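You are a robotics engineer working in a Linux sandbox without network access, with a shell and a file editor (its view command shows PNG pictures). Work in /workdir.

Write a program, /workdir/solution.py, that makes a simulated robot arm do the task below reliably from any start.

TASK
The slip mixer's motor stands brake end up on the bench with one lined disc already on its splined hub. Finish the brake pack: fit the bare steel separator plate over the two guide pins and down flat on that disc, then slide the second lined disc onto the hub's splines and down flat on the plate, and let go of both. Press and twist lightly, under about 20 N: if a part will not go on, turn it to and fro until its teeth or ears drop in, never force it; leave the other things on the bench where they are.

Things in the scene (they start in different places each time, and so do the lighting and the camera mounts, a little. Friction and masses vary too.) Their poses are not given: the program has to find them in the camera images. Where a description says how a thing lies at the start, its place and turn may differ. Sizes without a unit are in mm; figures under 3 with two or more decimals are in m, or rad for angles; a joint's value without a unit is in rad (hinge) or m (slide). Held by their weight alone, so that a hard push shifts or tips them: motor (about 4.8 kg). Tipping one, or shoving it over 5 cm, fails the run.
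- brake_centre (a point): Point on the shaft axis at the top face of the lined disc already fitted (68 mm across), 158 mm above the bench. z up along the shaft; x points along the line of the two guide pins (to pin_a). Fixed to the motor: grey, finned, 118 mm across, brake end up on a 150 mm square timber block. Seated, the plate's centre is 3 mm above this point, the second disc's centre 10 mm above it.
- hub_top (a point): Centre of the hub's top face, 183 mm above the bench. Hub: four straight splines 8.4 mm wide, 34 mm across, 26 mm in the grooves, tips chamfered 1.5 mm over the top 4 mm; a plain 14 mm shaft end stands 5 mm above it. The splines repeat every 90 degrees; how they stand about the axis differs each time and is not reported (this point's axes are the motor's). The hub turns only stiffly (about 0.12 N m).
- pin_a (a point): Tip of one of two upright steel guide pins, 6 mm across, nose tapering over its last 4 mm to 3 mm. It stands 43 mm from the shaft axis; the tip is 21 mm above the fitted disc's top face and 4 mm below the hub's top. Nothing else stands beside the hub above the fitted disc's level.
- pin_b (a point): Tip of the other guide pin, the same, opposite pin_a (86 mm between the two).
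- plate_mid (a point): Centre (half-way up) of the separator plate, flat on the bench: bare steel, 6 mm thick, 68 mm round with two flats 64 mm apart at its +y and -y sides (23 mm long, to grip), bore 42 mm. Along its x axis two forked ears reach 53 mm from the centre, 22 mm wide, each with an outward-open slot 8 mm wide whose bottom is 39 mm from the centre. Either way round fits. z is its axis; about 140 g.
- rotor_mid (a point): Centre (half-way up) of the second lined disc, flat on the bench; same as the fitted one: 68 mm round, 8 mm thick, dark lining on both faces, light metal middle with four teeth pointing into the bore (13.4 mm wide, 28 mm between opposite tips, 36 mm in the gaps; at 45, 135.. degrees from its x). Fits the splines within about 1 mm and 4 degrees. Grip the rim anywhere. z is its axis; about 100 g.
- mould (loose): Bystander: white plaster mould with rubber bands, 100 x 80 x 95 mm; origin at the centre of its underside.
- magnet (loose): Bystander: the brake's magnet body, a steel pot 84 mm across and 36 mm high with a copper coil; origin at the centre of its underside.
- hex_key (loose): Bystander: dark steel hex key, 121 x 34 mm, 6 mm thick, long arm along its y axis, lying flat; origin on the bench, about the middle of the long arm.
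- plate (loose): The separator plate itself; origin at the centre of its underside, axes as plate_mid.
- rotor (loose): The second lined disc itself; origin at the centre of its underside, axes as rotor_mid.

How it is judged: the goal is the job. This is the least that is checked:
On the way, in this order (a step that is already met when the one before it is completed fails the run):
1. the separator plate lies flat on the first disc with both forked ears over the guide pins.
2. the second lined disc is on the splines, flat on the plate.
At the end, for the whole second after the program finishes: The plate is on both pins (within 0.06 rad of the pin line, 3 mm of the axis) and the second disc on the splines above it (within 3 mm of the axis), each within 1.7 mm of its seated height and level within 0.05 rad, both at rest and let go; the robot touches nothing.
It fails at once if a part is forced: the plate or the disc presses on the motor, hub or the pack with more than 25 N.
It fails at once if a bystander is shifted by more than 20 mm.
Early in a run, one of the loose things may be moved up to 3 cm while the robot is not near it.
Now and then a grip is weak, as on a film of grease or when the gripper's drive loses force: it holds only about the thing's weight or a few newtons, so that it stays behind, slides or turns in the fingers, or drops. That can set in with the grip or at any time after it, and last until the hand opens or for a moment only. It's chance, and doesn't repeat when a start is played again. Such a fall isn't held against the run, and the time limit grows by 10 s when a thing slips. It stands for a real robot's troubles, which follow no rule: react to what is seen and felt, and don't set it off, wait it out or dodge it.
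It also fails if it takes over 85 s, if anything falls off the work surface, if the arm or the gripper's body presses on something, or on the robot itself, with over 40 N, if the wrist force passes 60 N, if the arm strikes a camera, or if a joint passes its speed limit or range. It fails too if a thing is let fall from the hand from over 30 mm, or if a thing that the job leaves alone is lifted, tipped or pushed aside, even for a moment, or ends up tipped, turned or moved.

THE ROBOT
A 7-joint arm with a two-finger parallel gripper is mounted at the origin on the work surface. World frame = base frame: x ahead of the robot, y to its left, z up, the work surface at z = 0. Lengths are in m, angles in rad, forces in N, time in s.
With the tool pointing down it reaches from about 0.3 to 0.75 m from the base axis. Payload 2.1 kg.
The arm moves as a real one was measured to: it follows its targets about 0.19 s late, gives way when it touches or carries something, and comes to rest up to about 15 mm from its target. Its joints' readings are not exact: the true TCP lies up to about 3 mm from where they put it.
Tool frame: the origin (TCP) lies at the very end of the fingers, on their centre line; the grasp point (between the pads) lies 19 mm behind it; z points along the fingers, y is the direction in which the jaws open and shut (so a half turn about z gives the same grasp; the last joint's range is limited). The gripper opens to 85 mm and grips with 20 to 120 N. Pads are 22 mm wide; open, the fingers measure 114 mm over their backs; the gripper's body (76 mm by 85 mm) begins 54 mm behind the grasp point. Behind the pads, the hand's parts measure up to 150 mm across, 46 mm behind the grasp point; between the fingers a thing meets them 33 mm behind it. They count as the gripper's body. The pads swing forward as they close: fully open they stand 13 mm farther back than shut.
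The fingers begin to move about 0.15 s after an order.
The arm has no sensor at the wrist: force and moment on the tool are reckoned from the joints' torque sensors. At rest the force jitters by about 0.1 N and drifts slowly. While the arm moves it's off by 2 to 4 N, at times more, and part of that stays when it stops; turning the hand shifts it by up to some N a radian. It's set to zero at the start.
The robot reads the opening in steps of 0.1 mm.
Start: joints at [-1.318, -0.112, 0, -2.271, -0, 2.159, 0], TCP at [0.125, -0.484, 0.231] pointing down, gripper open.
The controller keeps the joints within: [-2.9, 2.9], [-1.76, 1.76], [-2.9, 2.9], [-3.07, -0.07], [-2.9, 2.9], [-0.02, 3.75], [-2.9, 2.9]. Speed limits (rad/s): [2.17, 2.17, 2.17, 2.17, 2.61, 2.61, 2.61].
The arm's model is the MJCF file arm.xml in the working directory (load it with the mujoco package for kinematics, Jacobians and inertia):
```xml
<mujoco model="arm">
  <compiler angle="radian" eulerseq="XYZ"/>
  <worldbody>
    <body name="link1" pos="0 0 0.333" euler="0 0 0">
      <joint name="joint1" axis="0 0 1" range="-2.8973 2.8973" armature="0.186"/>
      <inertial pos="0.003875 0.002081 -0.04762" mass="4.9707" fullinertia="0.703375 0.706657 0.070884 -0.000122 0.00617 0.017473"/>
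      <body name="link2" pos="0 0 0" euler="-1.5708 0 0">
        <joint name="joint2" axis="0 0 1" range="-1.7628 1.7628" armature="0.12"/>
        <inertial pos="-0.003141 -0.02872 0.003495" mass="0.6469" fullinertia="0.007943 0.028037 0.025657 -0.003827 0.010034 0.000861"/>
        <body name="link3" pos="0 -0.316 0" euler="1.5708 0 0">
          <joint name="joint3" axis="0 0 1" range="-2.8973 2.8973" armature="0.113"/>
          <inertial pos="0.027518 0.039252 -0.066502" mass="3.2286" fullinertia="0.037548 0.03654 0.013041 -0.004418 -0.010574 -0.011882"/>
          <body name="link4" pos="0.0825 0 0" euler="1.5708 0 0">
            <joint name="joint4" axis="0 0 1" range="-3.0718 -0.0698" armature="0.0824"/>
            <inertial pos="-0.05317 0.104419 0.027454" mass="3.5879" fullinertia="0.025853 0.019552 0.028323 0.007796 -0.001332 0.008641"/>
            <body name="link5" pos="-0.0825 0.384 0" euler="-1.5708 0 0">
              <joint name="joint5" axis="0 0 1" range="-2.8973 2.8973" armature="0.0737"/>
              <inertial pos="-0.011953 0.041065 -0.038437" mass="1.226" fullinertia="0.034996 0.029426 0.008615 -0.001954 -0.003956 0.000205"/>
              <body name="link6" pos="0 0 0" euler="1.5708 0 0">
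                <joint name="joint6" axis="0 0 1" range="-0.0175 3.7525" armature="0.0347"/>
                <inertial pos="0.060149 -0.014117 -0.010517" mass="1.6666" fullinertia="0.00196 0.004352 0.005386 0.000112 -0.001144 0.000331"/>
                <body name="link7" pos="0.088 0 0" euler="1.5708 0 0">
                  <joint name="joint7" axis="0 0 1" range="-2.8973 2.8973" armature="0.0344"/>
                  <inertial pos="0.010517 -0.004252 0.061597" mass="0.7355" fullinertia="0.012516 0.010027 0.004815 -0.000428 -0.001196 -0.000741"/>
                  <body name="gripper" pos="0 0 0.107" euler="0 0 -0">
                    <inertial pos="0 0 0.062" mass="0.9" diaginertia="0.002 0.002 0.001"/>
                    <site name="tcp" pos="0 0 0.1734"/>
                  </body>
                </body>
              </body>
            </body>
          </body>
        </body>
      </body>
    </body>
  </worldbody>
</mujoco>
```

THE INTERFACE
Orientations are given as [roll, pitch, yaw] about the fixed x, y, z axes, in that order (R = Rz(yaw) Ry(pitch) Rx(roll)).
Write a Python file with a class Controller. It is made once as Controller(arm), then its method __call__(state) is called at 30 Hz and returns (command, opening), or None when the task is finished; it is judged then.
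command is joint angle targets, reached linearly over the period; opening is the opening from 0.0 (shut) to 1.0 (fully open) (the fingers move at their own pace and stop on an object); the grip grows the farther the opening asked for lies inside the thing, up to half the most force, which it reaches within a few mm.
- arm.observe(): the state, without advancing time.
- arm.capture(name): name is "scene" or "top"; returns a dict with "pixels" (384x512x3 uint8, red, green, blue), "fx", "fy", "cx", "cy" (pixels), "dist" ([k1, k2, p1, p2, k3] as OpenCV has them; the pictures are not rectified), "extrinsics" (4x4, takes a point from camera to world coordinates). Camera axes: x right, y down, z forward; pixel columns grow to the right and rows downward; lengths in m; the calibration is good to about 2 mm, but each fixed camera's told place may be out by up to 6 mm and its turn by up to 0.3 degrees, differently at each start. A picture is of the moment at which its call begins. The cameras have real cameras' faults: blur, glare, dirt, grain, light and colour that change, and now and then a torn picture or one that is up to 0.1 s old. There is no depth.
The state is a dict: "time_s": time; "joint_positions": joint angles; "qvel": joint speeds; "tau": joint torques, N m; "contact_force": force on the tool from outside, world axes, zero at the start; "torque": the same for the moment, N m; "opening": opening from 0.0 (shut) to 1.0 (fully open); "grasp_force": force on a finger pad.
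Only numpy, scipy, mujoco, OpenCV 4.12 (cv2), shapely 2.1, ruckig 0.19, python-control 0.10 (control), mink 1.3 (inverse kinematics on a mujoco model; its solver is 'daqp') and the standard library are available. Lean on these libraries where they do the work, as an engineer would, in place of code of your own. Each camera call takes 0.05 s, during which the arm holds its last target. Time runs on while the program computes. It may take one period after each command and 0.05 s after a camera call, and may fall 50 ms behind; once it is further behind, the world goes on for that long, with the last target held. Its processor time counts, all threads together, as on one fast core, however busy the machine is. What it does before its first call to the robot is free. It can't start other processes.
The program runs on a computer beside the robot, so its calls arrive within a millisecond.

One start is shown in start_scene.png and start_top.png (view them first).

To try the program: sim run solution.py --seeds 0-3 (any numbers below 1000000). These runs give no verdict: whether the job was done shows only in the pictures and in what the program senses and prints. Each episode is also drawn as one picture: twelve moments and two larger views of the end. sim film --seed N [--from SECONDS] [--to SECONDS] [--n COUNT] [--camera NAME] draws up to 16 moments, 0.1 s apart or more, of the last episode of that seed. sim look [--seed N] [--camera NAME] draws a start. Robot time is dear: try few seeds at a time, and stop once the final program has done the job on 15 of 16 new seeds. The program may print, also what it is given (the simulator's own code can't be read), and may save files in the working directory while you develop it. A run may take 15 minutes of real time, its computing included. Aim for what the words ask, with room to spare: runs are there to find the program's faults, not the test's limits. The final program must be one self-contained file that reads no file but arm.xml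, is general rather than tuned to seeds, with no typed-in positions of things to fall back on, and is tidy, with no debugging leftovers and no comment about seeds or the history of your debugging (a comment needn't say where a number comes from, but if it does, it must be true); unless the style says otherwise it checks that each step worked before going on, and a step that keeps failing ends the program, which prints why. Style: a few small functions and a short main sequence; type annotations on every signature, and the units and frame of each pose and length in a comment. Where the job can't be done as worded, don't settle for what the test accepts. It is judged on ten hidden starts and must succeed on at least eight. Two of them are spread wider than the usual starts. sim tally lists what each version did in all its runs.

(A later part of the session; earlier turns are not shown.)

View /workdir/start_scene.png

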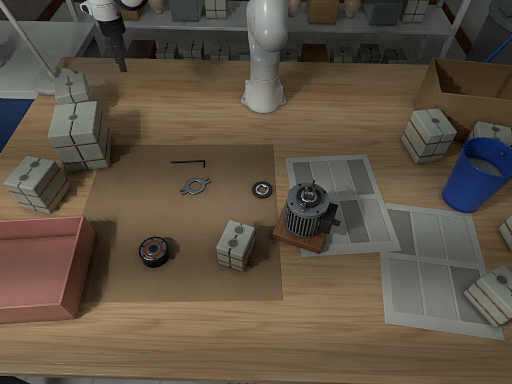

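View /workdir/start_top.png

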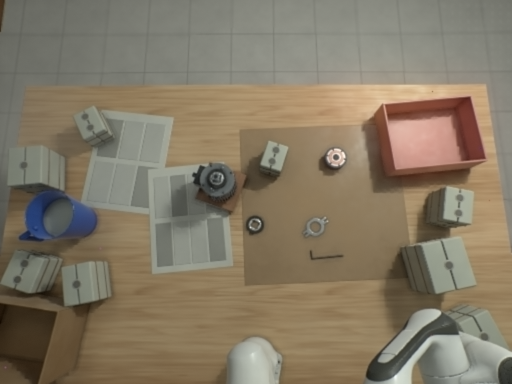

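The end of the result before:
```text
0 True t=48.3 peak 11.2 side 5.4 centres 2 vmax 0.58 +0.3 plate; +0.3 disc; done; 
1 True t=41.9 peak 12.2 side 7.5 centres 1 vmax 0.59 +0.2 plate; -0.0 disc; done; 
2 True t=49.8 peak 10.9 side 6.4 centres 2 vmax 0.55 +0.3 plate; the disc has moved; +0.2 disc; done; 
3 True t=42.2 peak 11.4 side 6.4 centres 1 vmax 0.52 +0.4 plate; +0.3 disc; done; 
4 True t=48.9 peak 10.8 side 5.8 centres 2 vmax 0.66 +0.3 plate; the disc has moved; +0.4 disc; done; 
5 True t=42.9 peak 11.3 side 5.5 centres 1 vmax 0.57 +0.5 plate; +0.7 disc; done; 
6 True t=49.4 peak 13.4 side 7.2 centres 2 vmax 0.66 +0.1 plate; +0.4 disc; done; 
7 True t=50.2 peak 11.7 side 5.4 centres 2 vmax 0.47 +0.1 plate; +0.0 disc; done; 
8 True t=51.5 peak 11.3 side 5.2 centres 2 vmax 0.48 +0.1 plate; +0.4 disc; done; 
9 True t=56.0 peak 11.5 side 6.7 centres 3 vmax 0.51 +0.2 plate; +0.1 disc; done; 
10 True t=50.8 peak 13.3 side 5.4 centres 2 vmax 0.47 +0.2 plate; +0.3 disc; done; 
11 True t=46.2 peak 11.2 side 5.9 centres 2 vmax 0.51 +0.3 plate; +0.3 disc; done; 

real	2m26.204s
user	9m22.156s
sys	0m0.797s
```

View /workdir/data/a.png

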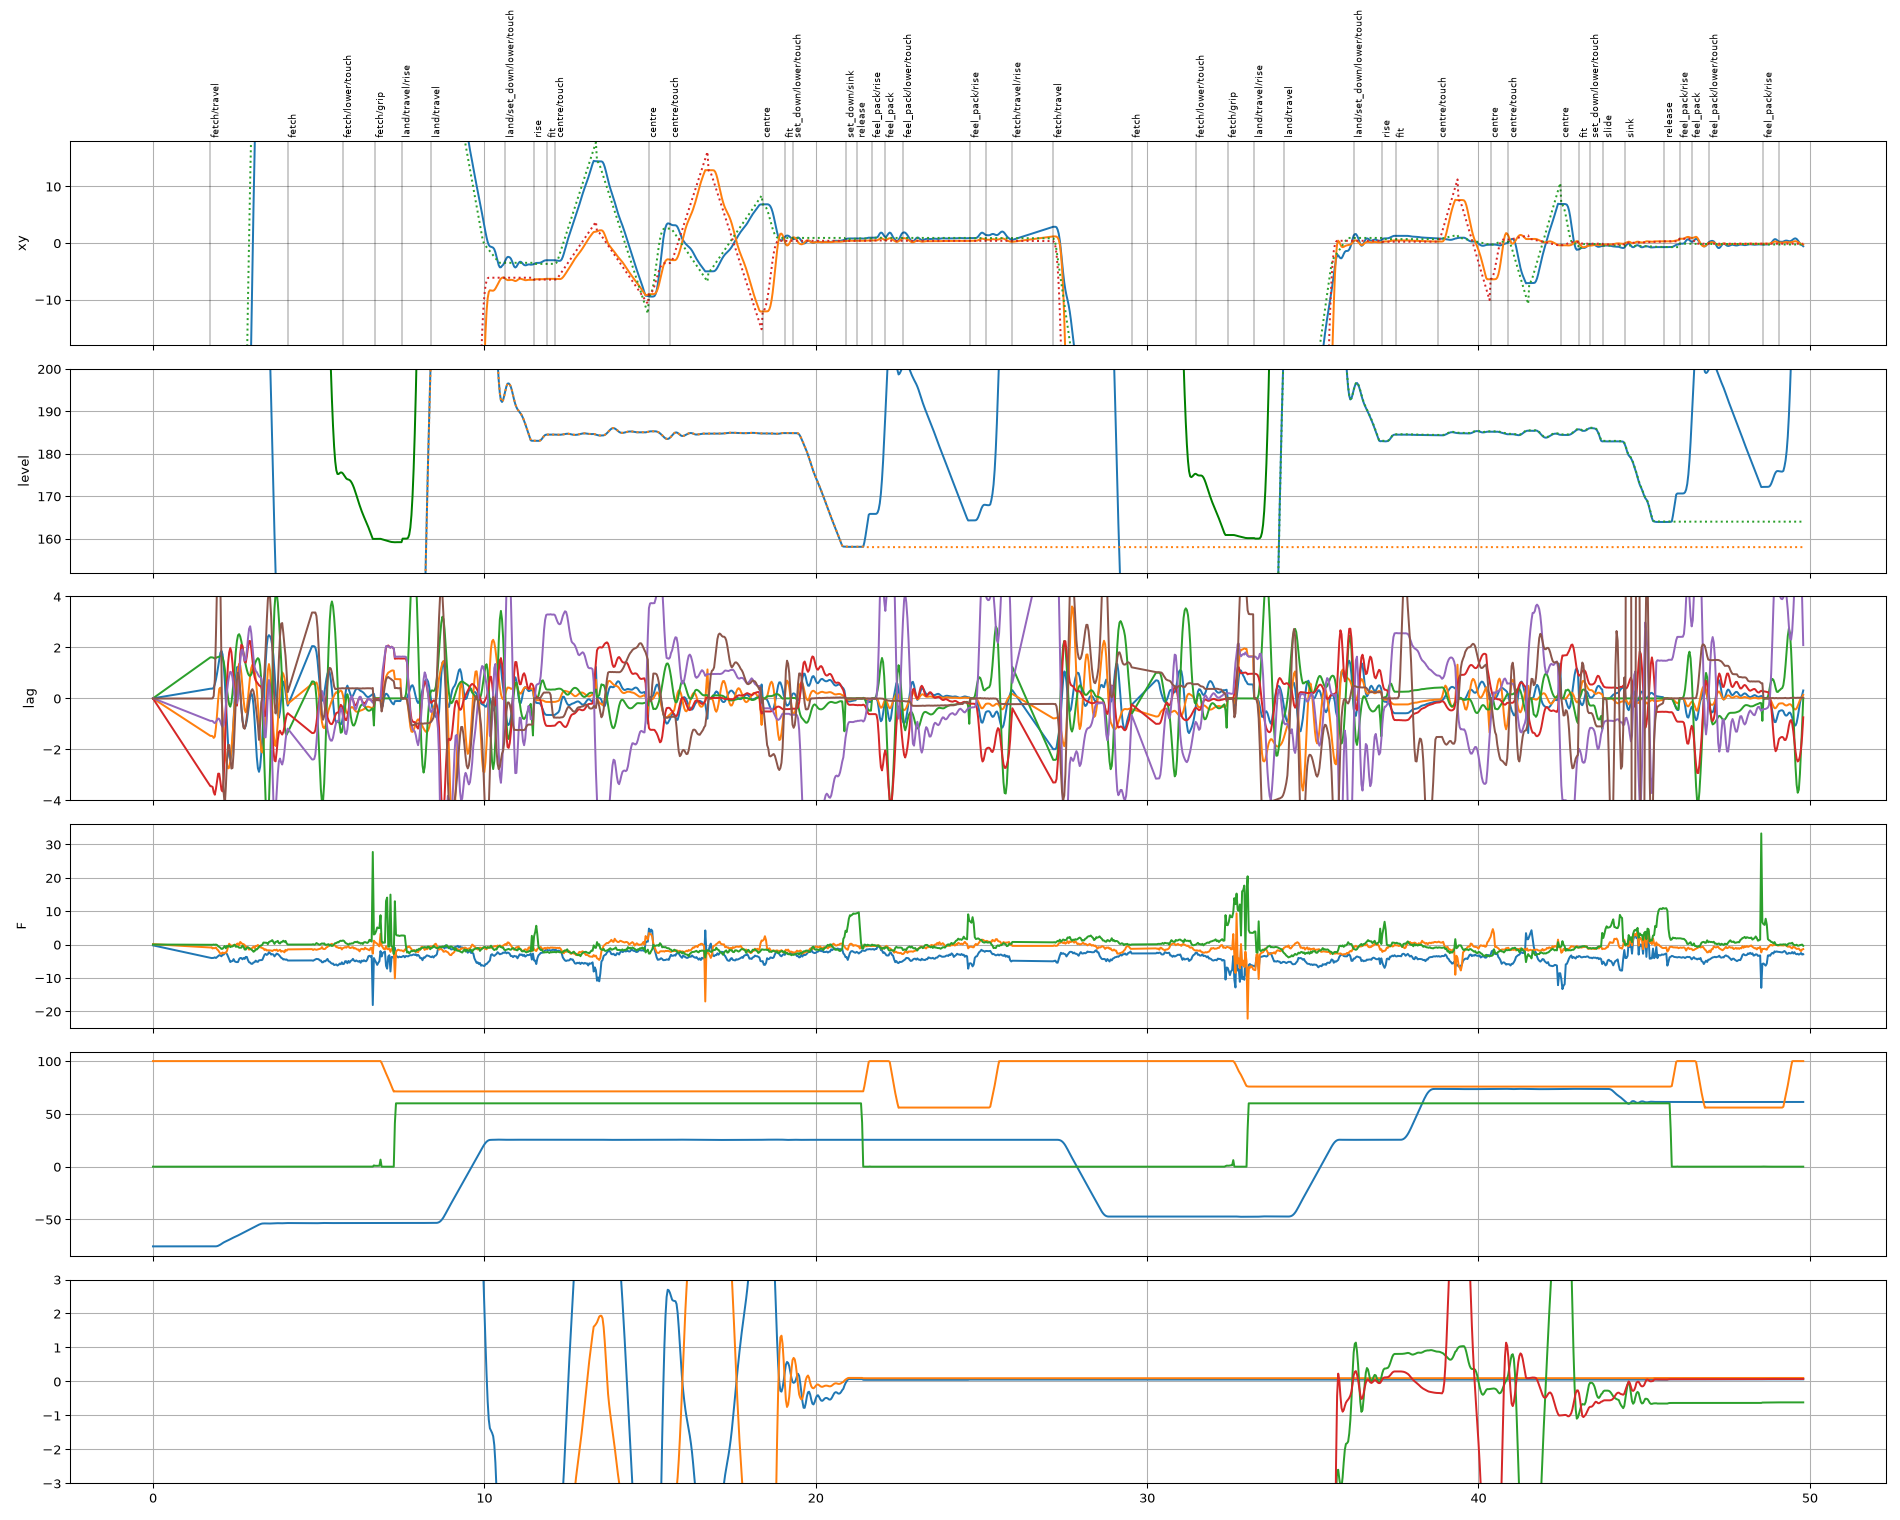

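```bash
cd /workdir; sed -i 's/KI, KP = 6.0, 1.3/KI, KP = 6.0, 0.9/' solution.py; cat > dev/tail.py <<'E'


import pickle as _pk
_Base=Controller
def _stack(g):
    o=[]
    while g is not None and hasattr(g,'gi_code'): o.append(g.gi_code.co_name); g=g.gi_yieldfrom
    return '/'.join(x for x in o[2:] if x not in('wait','move'))
class _Arm:
    def __init__(s,a): s.a=a; s.pics=[]
    def observe(s): return s.a.observe()
    def capture(s,n): c=s.a.capture(n); s.pics.append((n,c)); return c
class Controller(_Base):
    def __init__(s,arm): s.A=_Arm(arm); super().__init__(s.A); s.log=[]; s.key=None
    def __call__(s,st):
        o=super().__call__(st); h=s.hand
        if s.key is None: s.key=f"k{s.A.pics[0][1]['extrinsics'][0,3]:.6f}"; print('KEY',s.key)
        R=h.actual.data.site('tcp').xmat
        s.log.append(dict(st,pose=h.pose,goal=h.goal.copy(),lag=h.lag[:3],yawlag=h.lag[5],level=h.level,tag=_stack(s.steps),press=h.press,datum=h.datum,tilt=np.degrees([R[2],R[5]]),cmd=None if o is None else o[0],ahead=h.model.site('tcp').pos[0]))
        if o is None or len(s.log)%150==0: _pk.dump(s.log,open(f'/workdir/data/{s.key}.log','wb'))
        if o is None: _pk.dump(s.A.pics,open(f'/workdir/data/{s.key}.pics','wb'))
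        return o
E
cat > dev/real.sh <<'E'
cd /workdir; cat solution.py dev/tail.py > dev/run.py; sim run dev/run.py --seeds $1 | tee data/log.txt; python - <<'P'
import re,os
t=open('/workdir/data/log.txt').read()
for s,k in re.findall(r'seed (\d+): .*?KEY (\S+)',t,re.S):
    for e in('log','pics'):
        if os.path.exists(f'/workdir/data/{k}.{e}'): os.rename(f'/workdir/data/{k}.{e}',f'/workdir/data/r{s}.{e}')
P
E
time bash dev/real.sh 0; python dev/pl.py data/r0.log
```

View /workdir/data/a.png

```text
seed 0: ran (68.12 s, 0.28 s of it while the program computed)
  peaks (forces smoothed over 0.04 s; joint_speed as a share of its limit): {'wrist_N': 16.33, 'joint_speed': 0.59}
  printed:
    KEY k0.339394
    the pack's top is -0.4 mm from that of a seated plate
    the disc will not pass the shaft end
    the pack's top is -0.4 mm from that of a seated disc
    the brake pack is complete
seed 0 drawn, picture: /workdir/pics/film_22_0.png
1 run

real	4m15.149s
user	0m0.116s
sys	0m0.057s
```

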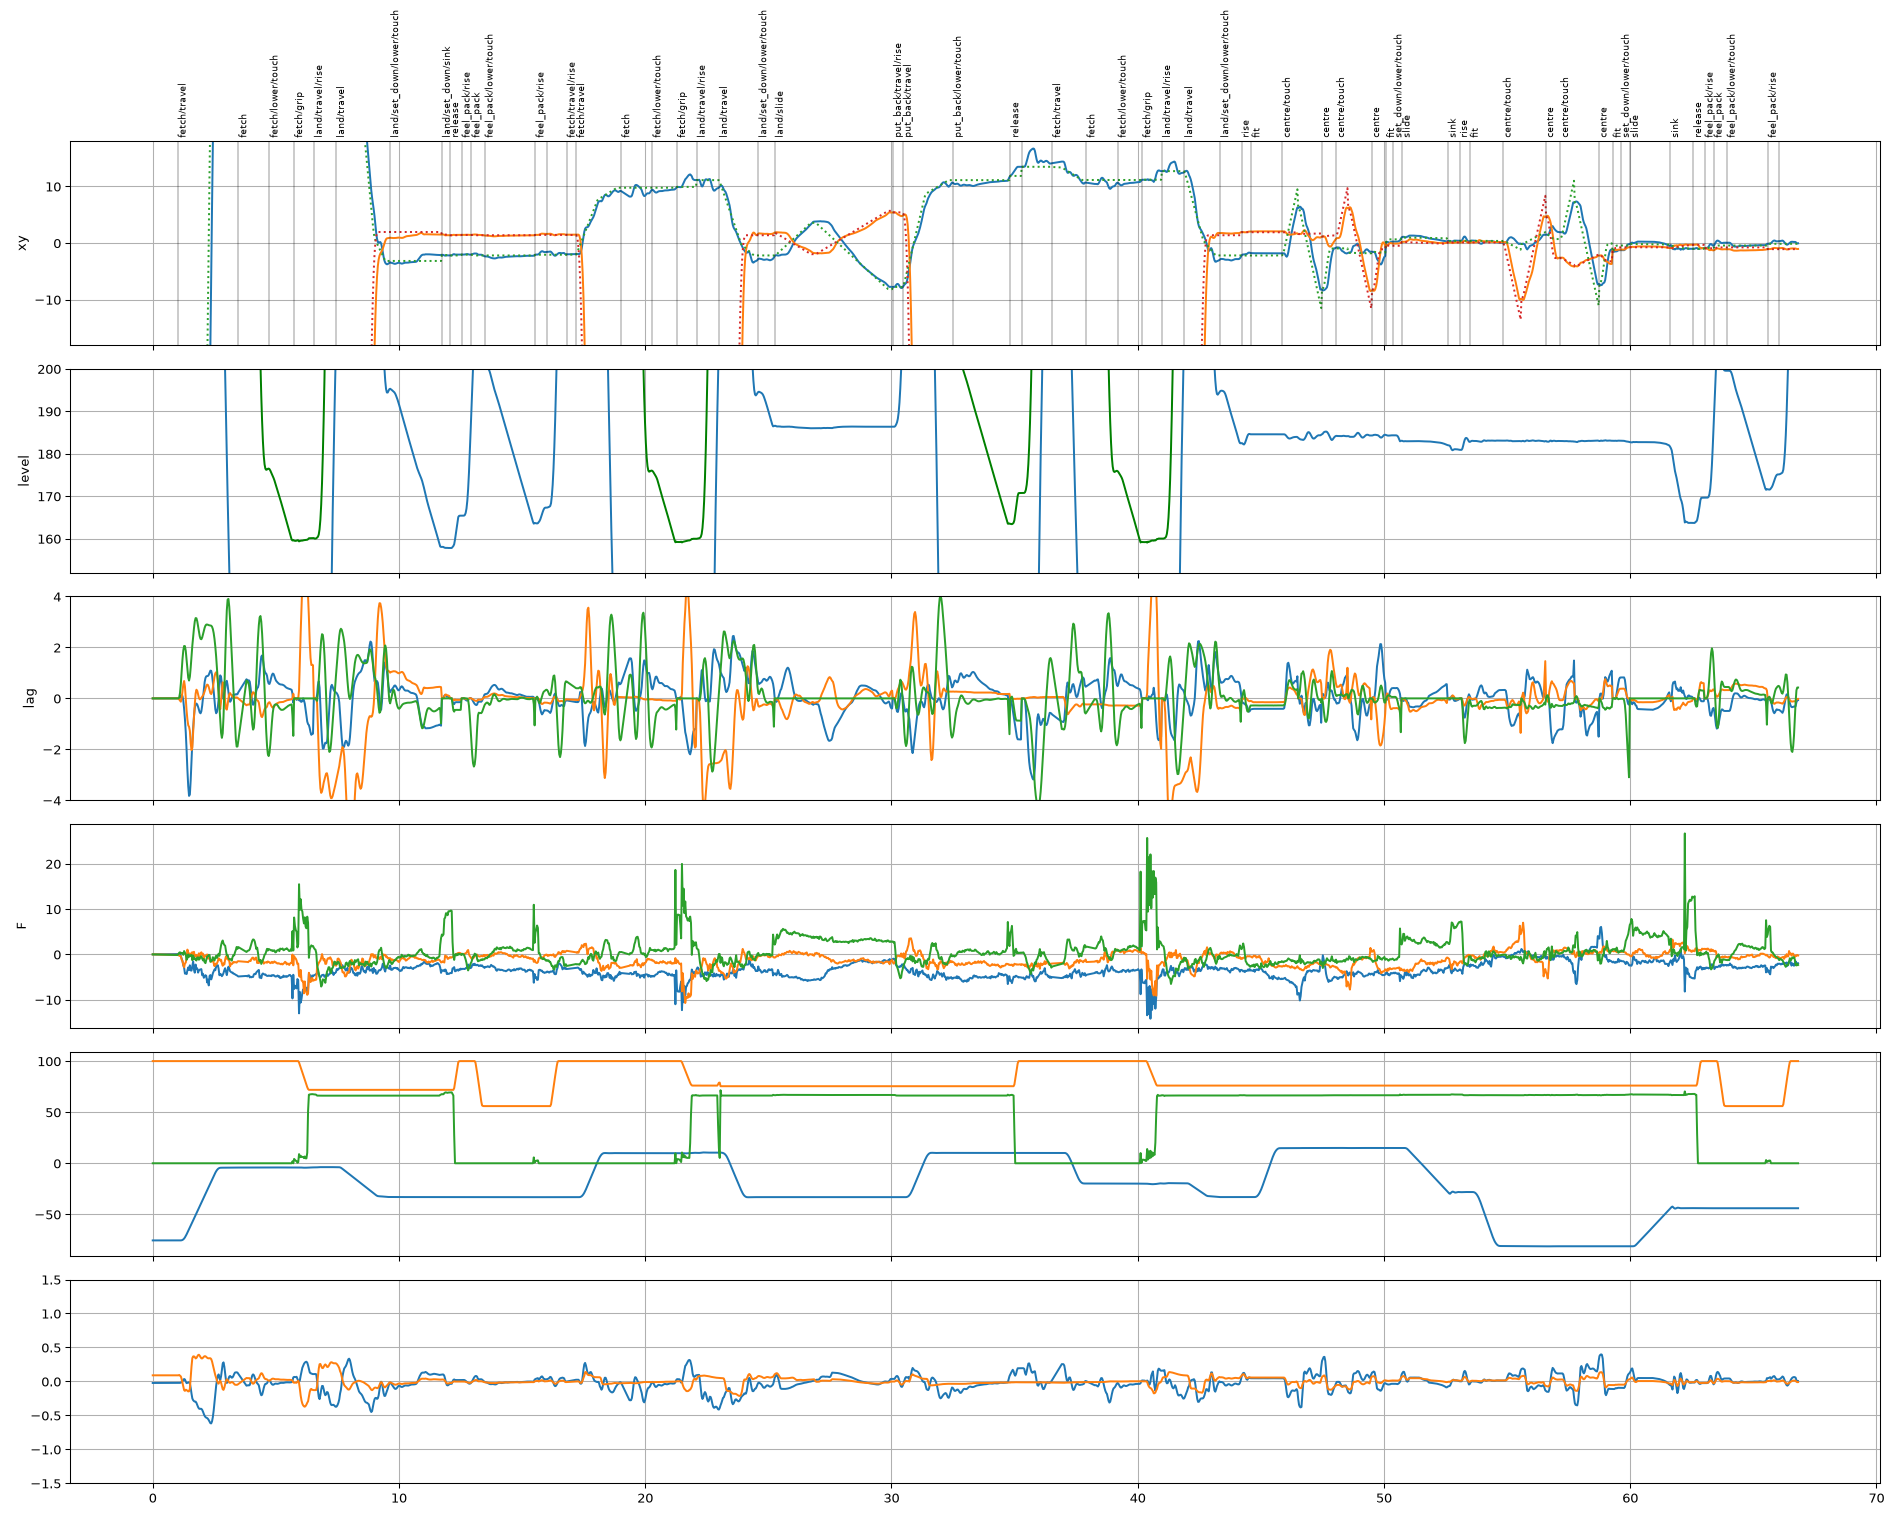

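```bash
cd /workdir; python dev/pl.py data/r0.log 49 63.5; python - <<'E'
import pickle,numpy as np
np.set_printoptions(precision=2,suppress=True,linewidth=170)
L=pickle.load(open('data/r0.log','rb'))
for l in L:
    t=l['time_s']
    if 22.85<t<23.2 or 52.1<t<53.1 or 61.2<t<62.4: print(round(t,2),l['tag'][-10:],round(l['level']*1e3,2),l['pose'][:2]*1e3,np.degrees(l['pose'][3]).round(1),l['contact_force'],round(l['opening'],3),round(l['grasp_force']),round(l['ahead']*1e3,2),round(l['yawlag'],3),l['tilt'])
E
```

View /workdir/data/a.png

View /workdir/pics/film_22_0.png

```text
22.86 ravel/rise 167.11 [518.5   -4.51] 10.4 [-4.82 -1.51 -1.79] 0.76 66 0.0 -0.004 [-0.37  0.06]
22.89 ravel/rise 178.47 [518.64  -4.52] 10.4 [-4.3  -1.4  -1.22] 0.76 66 0.0 -0.004 [-0.37  0.05]
22.93 ravel/rise 188.94 [518.74  -4.53] 10.4 [-4.66 -2.79 -1.62] 0.76 66 0.0 -0.004 [-0.39  0.05]
22.96 ravel/rise 198.56 [518.79  -4.53] 10.4 [-4.56 -2.95 -0.77] 0.773 37 0.0 -0.004 [-0.41  0.05]
22.99 and/travel 207.01 [518.88  -4.54] 10.4 [-4.51 -3.64  0.09] 0.788 15 0.0 -0.004 [-0.41  0.05]
23.02 and/travel 213.83 [519.03  -4.57] 10.4 [-4.9  -3.6   0.06] 0.79 5 0.0 -0.004 [-0.39  0.05]
23.06 and/travel 218.47 [519.19  -4.6 ] 10.4 [-4.7  -3.75 -1.87] 0.754 71 0.0 -0.004 [-0.35  0.05]
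23.09 and/travel 222.51 [519.23  -4.62] 10.4 [-4.3  -4.11 -0.61] 0.754 66 0.0 -0.004 [-0.32  0.05]
23.12 and/travel 225.31 [519.17  -4.55] 10.3 [-4.44 -3.98 -0.84] 0.754 66 0.0 -0.002 [-0.28  0.05]
23.16 and/travel 227.05 [518.89  -4.19] 10.1 [-4.47 -4.11 -2.17] 0.754 66 0.0 -0.001 [-0.24  0.05]
23.19 and/travel 228.14 [518.52  -3.23] 9.7 [-5.56 -4.31 -2.62] 0.754 66 0.0 0.0 [-0.23  0.04]
52.12 fit/slide 182.74 [509.73 186.74] -15.8 [-4.19 -2.03  1.92] 0.76 67 2.42 0.0 [-0.03  0.01]
52.15 fit/slide 182.72 [509.71 186.72] -16.7 [-4.07 -1.98  2.23] 0.76 67 2.42 0.0 [-0.03  0.01]
52.18 fit/slide 182.69 [509.68 186.71] -17.5 [-3.96 -1.56  1.92] 0.76 67 2.42 0.0 [-0.04  0.01]
52.22 fit/slide 182.66 [509.65 186.7 ] -18.4 [-3.31 -1.74  1.8 ] 0.76 67 2.42 -0.0 [-0.04  0.01]
52.25 fit/slide 182.62 [509.62 186.7 ] -19.2 [-3.68 -1.61  1.5 ] 0.76 67 2.42 -0.0 [-0.04  0.01]
52.28 fit/slide 182.59 [509.58 186.7 ] -20.1 [-3.36 -1.74  1.48] 0.76 67 2.42 -0.0 [-0.05  0.  ]
52.32 fit/slide 182.56 [509.56 186.7 ] -21.0 [-3.37 -1.71  1.64] 0.76 67 2.42 -0.0 [-0.05  0.  ]
52.35 fit/slide 182.51 [509.52 186.7 ] -21.8 [-3.45 -1.28  1.54] 0.76 67 2.42 -0.0 [-0.05  0.  ]
52.38 fit/slide 182.46 [509.5  186.68] -22.7 [-3.71 -1.55  1.91] 0.76 67 2.42 0.0 [-0.06  0.  ]
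52.42 fit/slide 182.4 [509.47 186.66] -23.5 [-4.08 -1.43  1.96] 0.76 67 2.42 0.0 [-0.06 -0.  ]
52.45 fit/slide 182.33 [509.45 186.67] -24.4 [-3.37 -1.48  2.23] 0.76 67 2.42 -0.0 [-0.07 -0.  ]
52.48 fit/slide 182.25 [509.43 186.68] -25.3 [-3.03 -1.49  2.15] 0.76 67 2.42 -0.0 [-0.08 -0.01]
52.52 fit/slide 182.15 [509.38 186.72] -26.1 [-3.11 -0.98  2.63] 0.76 67 2.42 -0.0 [-0.09 -0.01]
52.55 fit/slide 182.07 [509.38 186.77] -27.0 [-3.06 -0.71  2.76] 0.76 67 2.42 -0.0 [-0.09 -0.01]
52.58 fit/sink 182.02 [509.42 186.81] -27.8 [-2.9  -0.71  2.65] 0.76 67 2.42 -0.0 [-0.08 -0.01]
52.62 fit/sink 181.99 [509.46 186.81] -28.7 [-2.95 -0.88  2.36] 0.76 67 2.42 0.015 [-0.07 -0.  ]
52.65 fit/sink 181.94 [509.47 186.79] -29.6 [-2.35 -1.04  2.27] 0.76 67 2.42 0.03 [-0.07 -0.  ]
52.68 fit/sink 181.81 [509.46 186.81] -29.9 [-2.44 -2.06  2.92] 0.76 67 2.42 0.035 [-0.06 -0.01]
52.72 fit/sink 181.41 [509.39 186.81] -29.1 [-3.73 -2.53  4.88] 0.76 67 2.42 0.021 [-0.03  0.  ]
52.75 fit/sink 180.97 [509.34 186.75] -28.2 [-4.18 -3.3   7.04] 0.76 67 2.42 0.004 [-0.    0.01]
52.78 fit/sink 180.83 [509.36 186.69] -27.8 [-3.39 -2.12  6.89] 0.76 67 2.42 -0.007 [0.02 0.02]
52.82 fit/sink 180.92 [509.45 186.71] -27.9 [-3.71 -2.24  6.44] 0.76 67 2.42 -0.007 [0.03 0.02]
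52.85 fit/sink 181.04 [509.51 186.75] -28.3 [-3.42 -1.52  5.74] 0.76 67 2.42 -0.0 [0.02 0.02]
52.88 fit/sink 181.06 [509.52 186.81] -28.6 [-3.09 -1.65  6.03] 0.76 67 2.42 0.006 [0.02 0.02]
52.92 fit/sink 181.06 [509.51 186.82] -28.6 [-3.36 -1.72  5.89] 0.76 67 2.42 0.006 [0.02 0.02]
52.95 fit/sink 181.05 [509.5  186.82] -28.4 [-3.5  -2.2   6.16] 0.76 67 2.42 0.003 [0.02 0.02]
52.98 fit/sink 181.02 [509.5  186.82] -28.2 [-3.68 -2.48  6.54] 0.76 67 2.42 -0.001 [0.01 0.01]
53.02 fit/sink 180.99 [509.49 186.81] -28.1 [-3.61 -1.93  6.87] 0.76 67 2.42 -0.003 [0.01 0.01]
53.05 fit/sink 180.94 [509.48 186.8 ] -28.1 [-3.42 -1.9   7.11] 0.76 67 2.42 -0.003 [0.   0.01]
53.08 fit/rise 180.91 [509.47 186.8 ] -28.2 [-3.3  -1.59  7.06] 0.76 67 2.42 0.0 [0.   0.01]
61.22 fit/slide 182.57 [509.16 186.03] -54.8 [-1.57 -0.39  3.98] 0.76 67 -0.06 -0.0 [ 0.03 -0.  ]
61.25 fit/slide 182.54 [509.13 186.02] -53.9 [-1.34 -0.3   4.07] 0.76 67 -0.06 -0.0 [ 0.03 -0.  ]
61.28 fit/slide 182.51 [509.1  186.01] -53.1 [-1.42 -0.33  4.11] 0.76 67 -0.06 -0.0 [ 0.02 -0.  ]
61.32 fit/slide 182.48 [509.07 186.  ] -52.2 [-1.41  0.04  4.67] 0.76 67 -0.06 -0.0 [ 0.02 -0.01]
61.35 fit/slide 182.45 [509.03 185.98] -51.3 [-1.31  0.48  5.13] 0.76 67 -0.06 -0.0 [ 0.01 -0.01]
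61.38 fit/slide 182.4 [508.99 185.97] -50.5 [-1.67  0.53  4.81] 0.76 67 -0.06 -0.0 [ 0.01 -0.01]
61.42 fit/slide 182.36 [508.94 185.95] -49.6 [-2.12  0.71  4.64] 0.76 67 -0.06 -0.0 [ 0.   -0.01]
61.45 fit/slide 182.31 [508.89 185.93] -48.8 [-2.11  0.21  4.45] 0.76 67 -0.06 -0.0 [-0.   -0.01]
61.48 fit/slide 182.22 [508.8  185.89] -47.9 [-2.08  0.25  4.32] 0.76 67 -0.06 -0.0 [-0.01 -0.02]
61.52 fit/slide 182.13 [508.71 185.85] -47.0 [-2.16  0.19  4.04] 0.76 67 -0.06 -0.0 [-0.02 -0.02]
61.55 fit/slide 182.06 [508.64 185.83] -46.2 [-2.58  0.34  3.92] 0.76 67 -0.06 -0.0 [-0.03 -0.03]
61.58 fit/slide 181.94 [508.59 185.81] -45.3 [-2.05  0.62  2.09] 0.76 67 -0.06 -0.0 [-0.05 -0.03]
61.62 fit/sink 181.66 [508.61 185.81] -44.5 [-1.63  1.04  2.82] 0.76 67 -0.06 0.0 [-0.05 -0.03]
61.65 fit/sink 181.31 [508.73 185.84] -43.6 [-1.31  0.85  3.47] 0.76 67 -0.06 -0.015 [-0.05 -0.03]
61.68 fit/sink 180.81 [508.6  185.79] -42.7 [-1.8   1.96 -0.4 ] 0.76 67 -0.06 -0.03 [-0.08 -0.04]
61.72 fit/sink 179.72 [508.1  185.74] -42.4 [-2.34  3.26  0.02] 0.76 67 -0.06 -0.036 [-0.12 -0.05]
61.75 fit/sink 178.47 [508.   186.11] -43.1 [-1.05  1.39  1.11] 0.76 67 -0.06 -0.023 [-0.03 -0.02]
61.78 fit/sink 177.14 [508.04 186.27] -43.9 [-1.45  1.8   0.92] 0.76 67 -0.06 -0.006 [0.07 0.02]
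61.82 fit/sink 175.93 [507.96 186.23] -44.4 [-0.24  2.47  0.21] 0.76 67 -0.06 0.004 [0.05 0.01]
61.85 fit/sink 175.1 [508.08 186.27] -44.2 [-1.21  2.5   0.3 ] 0.76 67 -0.06 0.004 [-0.02 -0.01]
61.88 fit/sink 174.27 [508.15 186.31] -43.8 [-1.67  2.32  0.21] 0.76 67 -0.06 -0.002 [-0.1  -0.04]
61.92 fit/sink 173.3 [508.06 186.27] -43.5 [-1.4   2.28 -0.37] 0.76 67 -0.06 -0.007 [-0.17 -0.07]
61.95 fit/sink 172.23 [508.11 186.29] -43.5 [-1.22  2.27  0.44] 0.76 67 -0.06 -0.008 [-0.13 -0.05]
61.98 fit/sink 171.09 [508.08 186.33] -43.7 [-0.81  2.37  0.16] 0.76 67 -0.06 -0.005 [-0.03 -0.01]
62.02 fit/sink 170.07 [508.06 186.42] -43.9 [0.12 1.8  0.8 ] 0.76 67 -0.06 -0.0 [0.1  0.03]
62.05 fit/sink 169.3 [507.89 186.35] -44.0 [1.22 2.33 0.59] 0.76 67 -0.06 0.001 [0.12 0.04]
62.08 fit/sink 168.81 [508.04 186.34] -44.0 [-0.72  2.46  1.55] 0.76 67 -0.06 0.001 [0.08 0.03]
62.12 fit/sink 168.02 [508.06 186.32] -43.9 [-0.87  2.6   1.58] 0.76 67 -0.06 0.0 [ 0. -0.]
62.15 fit/sink 166.8 [507.94 186.29] -43.8 [-0.38  2.57  1.6 ] 0.76 67 -0.06 -0.001 [-0.1  -0.04]
62.18 fit/sink 165.31 [508.05 186.36] -43.8 [-1.11  2.01  1.16] 0.76 67 -0.06 -0.001 [-0.11 -0.05]
62.22 fit/sink 163.81 [508.13 186.41] -43.9 [-8.2   0.25 26.68] 0.76 70 -0.06 -0.0 [-0.07 -0.03]
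62.25 fit/sink 164.02 [508.19 186.45] -43.9 [-2.9   1.09  0.82] 0.76 67 -0.06 0.0 [-0.02 -0.01]
62.28 fit/sink 163.95 [508.19 186.43] -43.9 [-4.2   1.26  5.33] 0.76 67 -0.06 0.0 [0.03 0.01]
62.32 fit/sink 163.88 [508.11 186.39] -43.9 [-3.15  1.82  6.  ] 0.76 67 -0.06 0.0 [0.03 0.  ]
62.35 fit/sink 163.73 [508.05 186.37] -43.9 [-4.38  1.39 11.18] 0.76 68 -0.06 0.0 [ 0.01 -0.  ]
62.38 fit/sink 163.7 [508.04 186.39] -43.9 [-4.21  0.81 11.68] 0.76 68 -0.06 0.0 [-0.01 -0.01]
```

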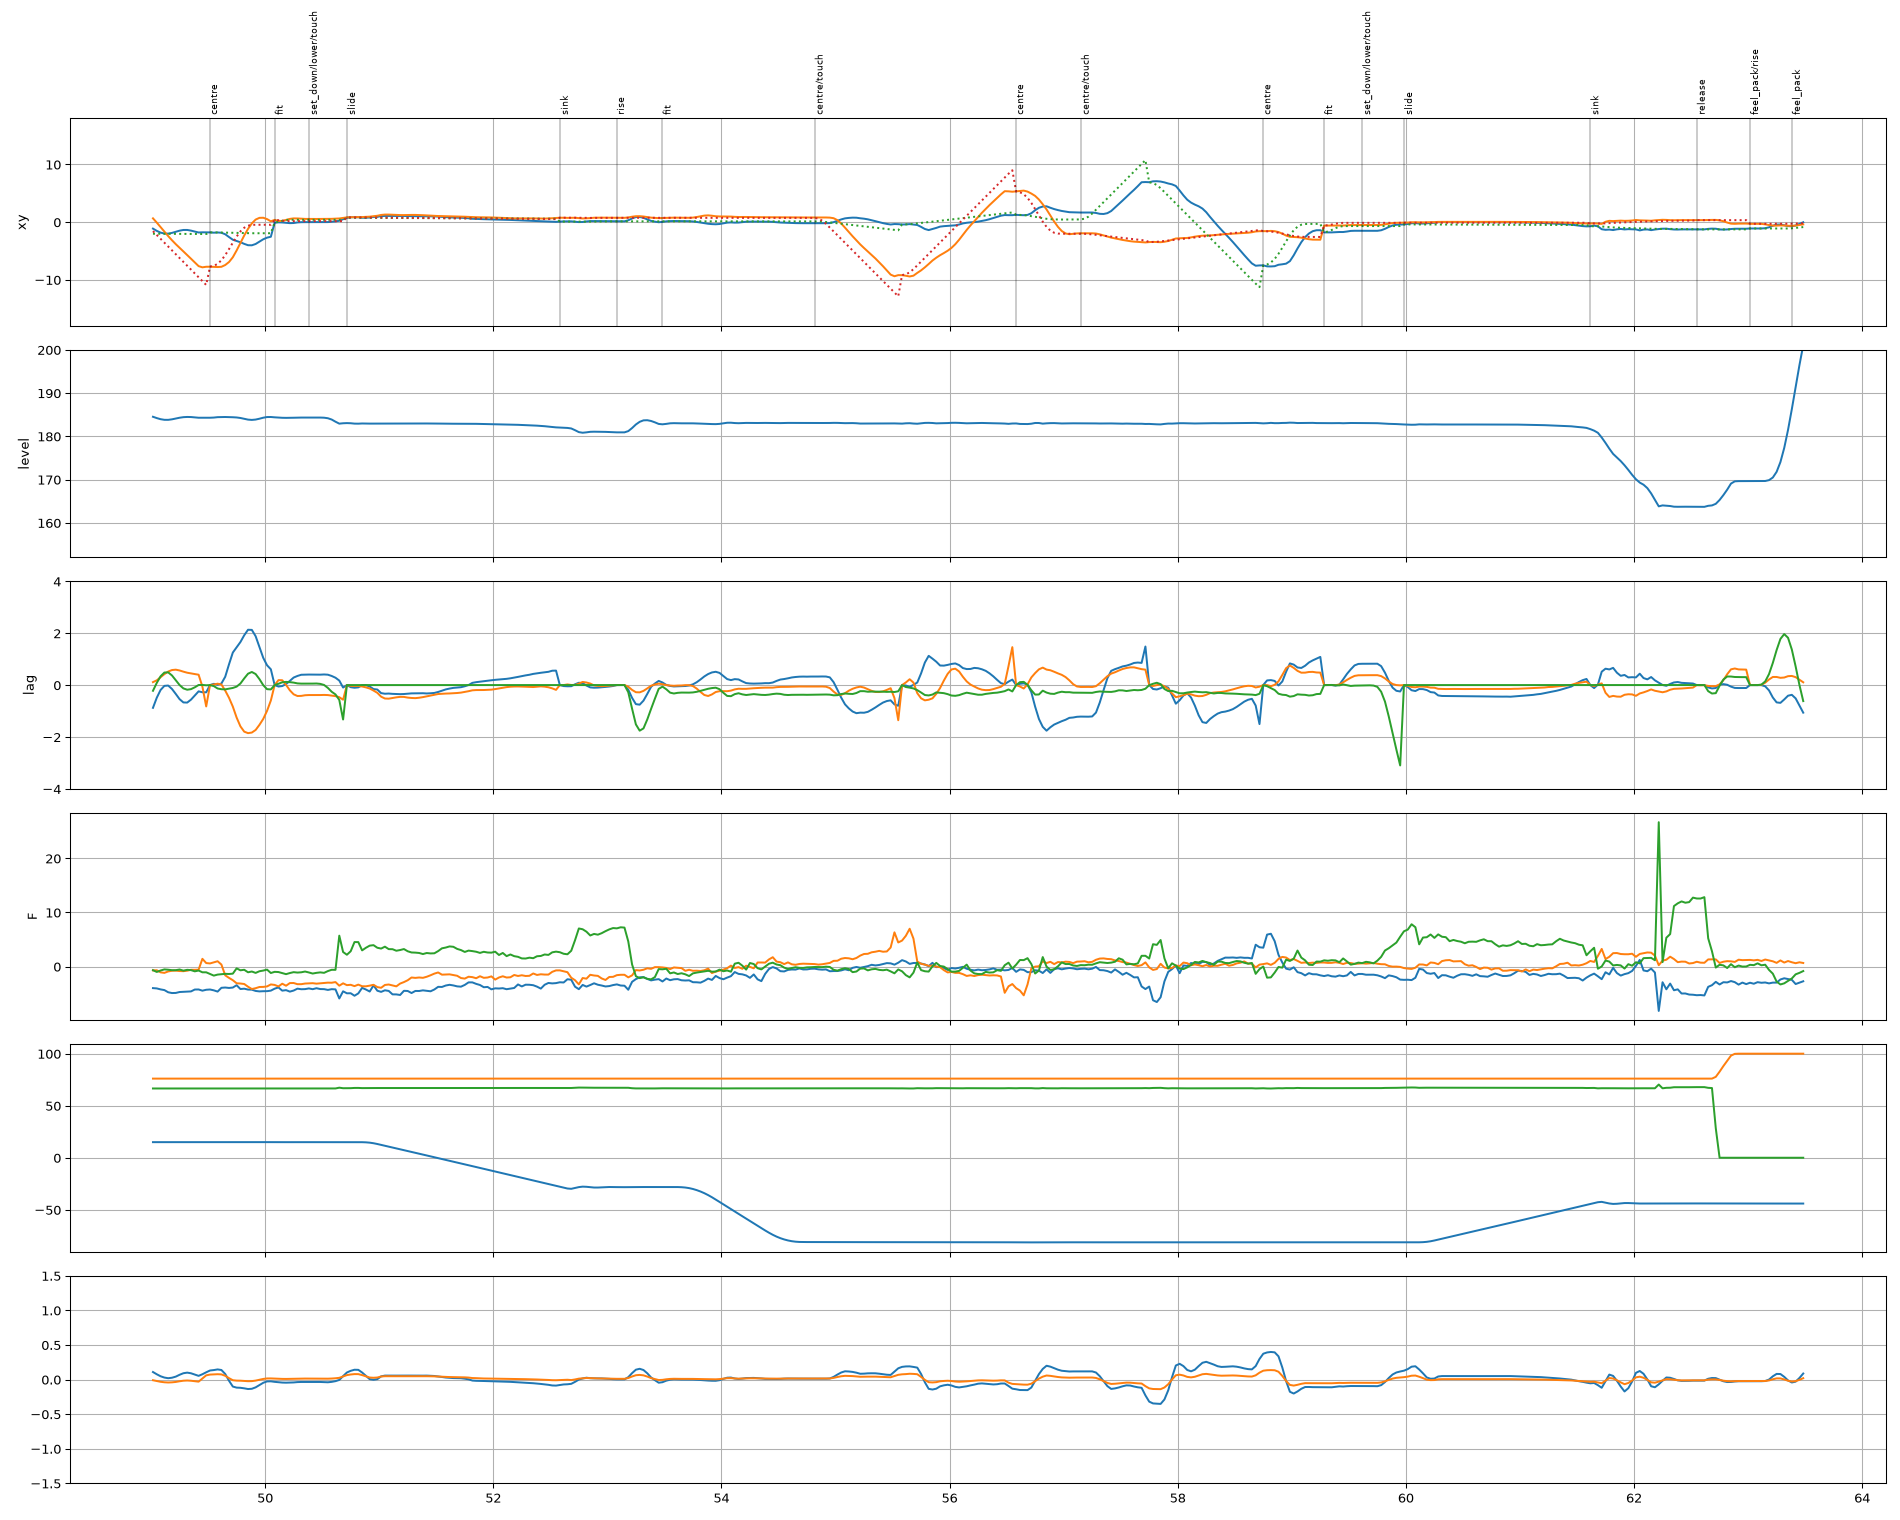

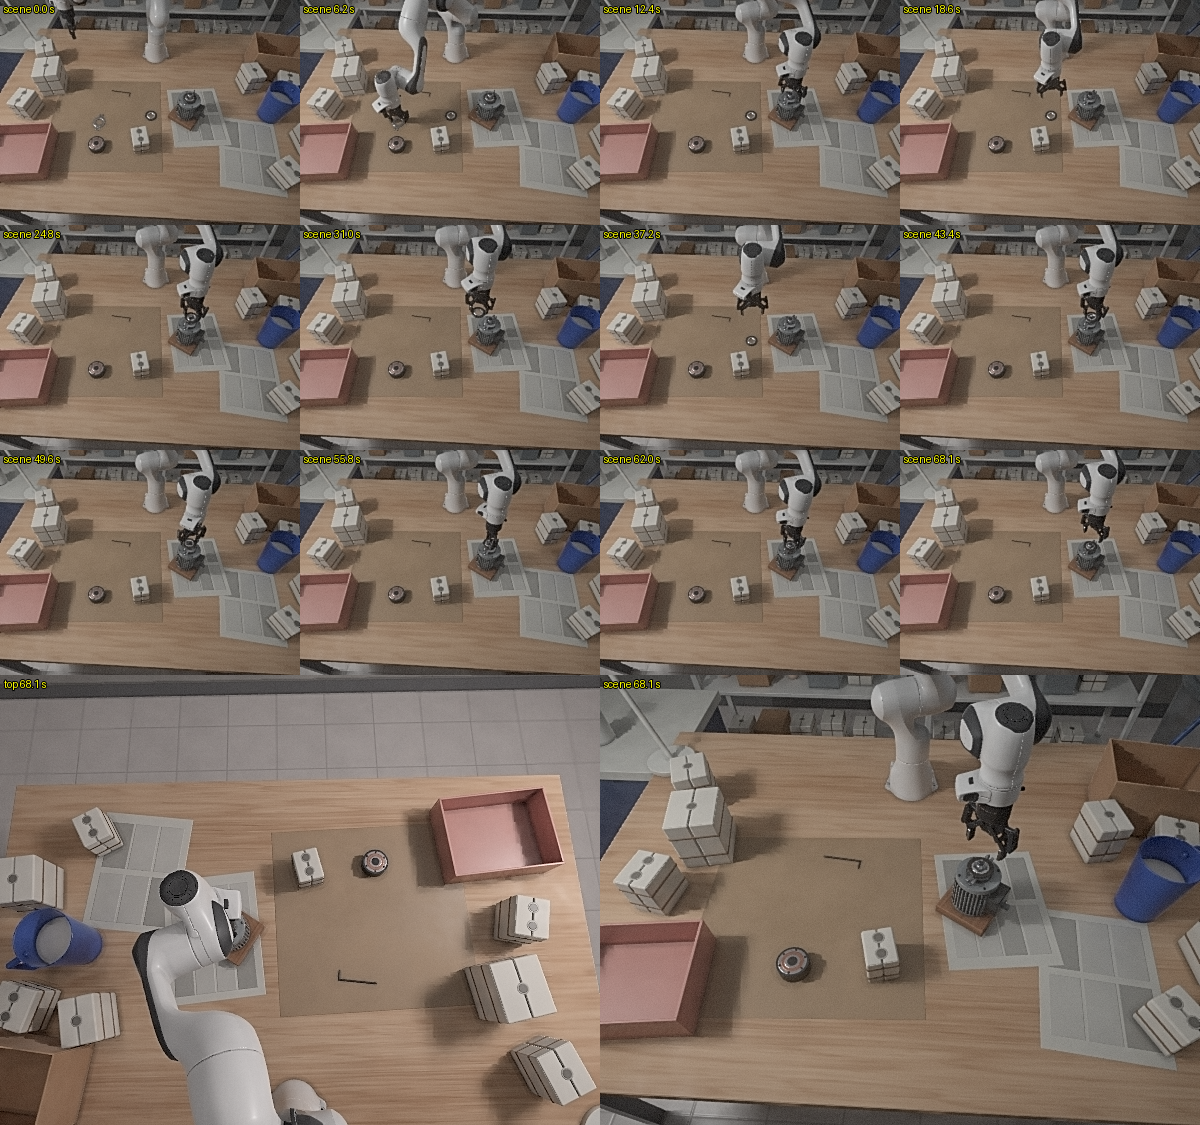

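```bash
cd /workdir; cat > dev/an.py <<'E'
import pickle,numpy as np,sys
np.set_printoptions(precision=2,suppress=True,linewidth=170)
for f in sys.argv[1:]:
  L=pickle.load(open(f'data/r{f}.log','rb')); print('==',f); C=[]
  for i in range(1,len(L)):
    a,b=L[i-1],L[i]
    y=a['pose'][3]; h=np.array([np.cos(y),np.sin(y)]); tcp=lambda l,k:(l[k][:2]-l['ahead']*h)*1e3
    if a['tag']!=b['tag']:
        if a['tag'].endswith('centre'): print(f"{a['time_s']:.1f} centred",tcp(a,'goal'),f'yaw {np.degrees(y):.1f} ahead {b["ahead"]*1e3:.2f} lvl {a["level"]*1e3:.1f}'); C.append((tcp(a,'goal'),y))
        if a['tag'].endswith(('sink','slide','lower/touch','grip')): print(f"{a['time_s']:.1f} {a['tag']}",tcp(a,'pose'),f'yaw {np.degrees(y):.1f} lvl {a["level"]*1e3:.1f} datum {b["datum"]*1e3:.1f} op {a["opening"]:.3f}')
    if 'centre' in a['tag'] and np.linalg.norm(a['goal'][:2]-b['goal'][:2])>.0022: print('      hit',tcp(b,'pose'),f'lvl {a["level"]*1e3:.1f}')
  R=lambda y:np.array([[np.cos(y),-np.sin(y)],[np.sin(y),np.cos(y)]])
  C=C[1::2]
  for (c0,y0),(c1,y1) in zip(C,C[1:]):
    if abs(y0-y1)>1.2: o=np.linalg.solve(R(y0)-R(y1),c1-c0); print('offset',o,'axis',c0+R(y0)@o)
E
python dev/an.py 0
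```

```text
== 0
5.7 fetch/lower/touch [ 576.73 -295.44] yaw -4.1 lvl -0.3 datum 0.0 op 1.000
6.5 fetch/grip [ 578.25 -296.78] yaw -4.0 lvl 0.1 datum 0.1 op 0.719
11.7 fit/land/set_down/lower/touch [506.99 188.21] yaw -33.2 lvl 158.0 datum 0.1 op 0.719
12.0 fit/land/set_down/sink [506.9  188.07] yaw -33.2 lvl 157.8 datum 0.1 op 0.719
15.5 feel_pack/lower/touch [506.98 188.11] yaw -33.2 lvl 163.7 datum 0.1 op 0.560
21.3 fetch/lower/touch [518.85  -8.96] yaw 10.0 lvl -0.7 datum 0.1 op 1.000
22.1 fetch/grip [520.2   -7.08] yaw 10.2 lvl -0.0 datum 0.1 op 0.760
25.2 fit/land/set_down/lower/touch [506.54 188.45] yaw -33.1 lvl 186.5 datum 0.1 op 0.754
30.0 fit/land/slide [501.34 192.08] yaw -33.2 lvl 186.4 datum 0.1 op 0.754
34.8 put_back/lower/touch [520.74  -7.24] yaw 10.2 lvl 3.6 datum 0.1 op 0.754
40.1 fetch/lower/touch [520.19  -5.81] yaw -20.0 lvl -0.7 datum 0.1 op 1.000
41.0 fetch/grip [521.78  -3.84] yaw -19.7 lvl 0.0 datum 0.1 op 0.760
44.2 fit/land/set_down/lower/touch [506.61 188.58] yaw -33.1 lvl 182.5 datum 0.1 op 0.760
      hit [515.3 188.3] lvl 183.9
      hit [500.88 187.85] lvl 184.5
48.0 centred [508.12 188.02] yaw 15.0 ahead 0.00 lvl 184.1
      hit [507.36 192.85] lvl 184.1
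      hit [507.55 178.31] lvl 184.3
50.0 centred [507.4  185.59] yaw 15.0 ahead 2.42 lvl 184.5
50.7 fit/set_down/lower/touch [507.5  186.15] yaw 15.0 lvl 183.0 datum 0.1 op 0.760
52.5 fit/slide [507.22 187.87] yaw -27.0 lvl 182.1 datum 0.1 op 0.760
53.0 fit/sink [507.35 187.94] yaw -28.1 lvl 180.9 datum 0.1 op 0.760
      hit [508.55 179.24] lvl 183.0
      hit [510.23 193.77] lvl 183.0
57.1 centred [509.41 186.43] yaw -81.2 ahead 2.42 lvl 183.0
      hit [515.88 184.98] lvl 182.9
      hit [501.47 186.87] lvl 183.0
59.2 centred [508.66 185.87] yaw -81.3 ahead -0.06 lvl 183.1
      hit [507.56 185.39] lvl 183.1
60.0 fit/set_down/lower/touch [508.91 185.88] yaw -81.3 lvl 182.8 datum 0.1 op 0.760
61.6 fit/slide [508.63 185.77] yaw -45.3 lvl 181.9 datum 0.1 op 0.760
62.5 fit/sink [508.11 186.36] yaw -43.9 lvl 163.7 datum 0.1 op 0.760
65.5 feel_pack/lower/touch [508.95 185.61] yaw -44.0 lvl 171.7 datum 0.1 op 0.560
offset [ 0.62 -0.6 ] axis [508.15 185.17]
```

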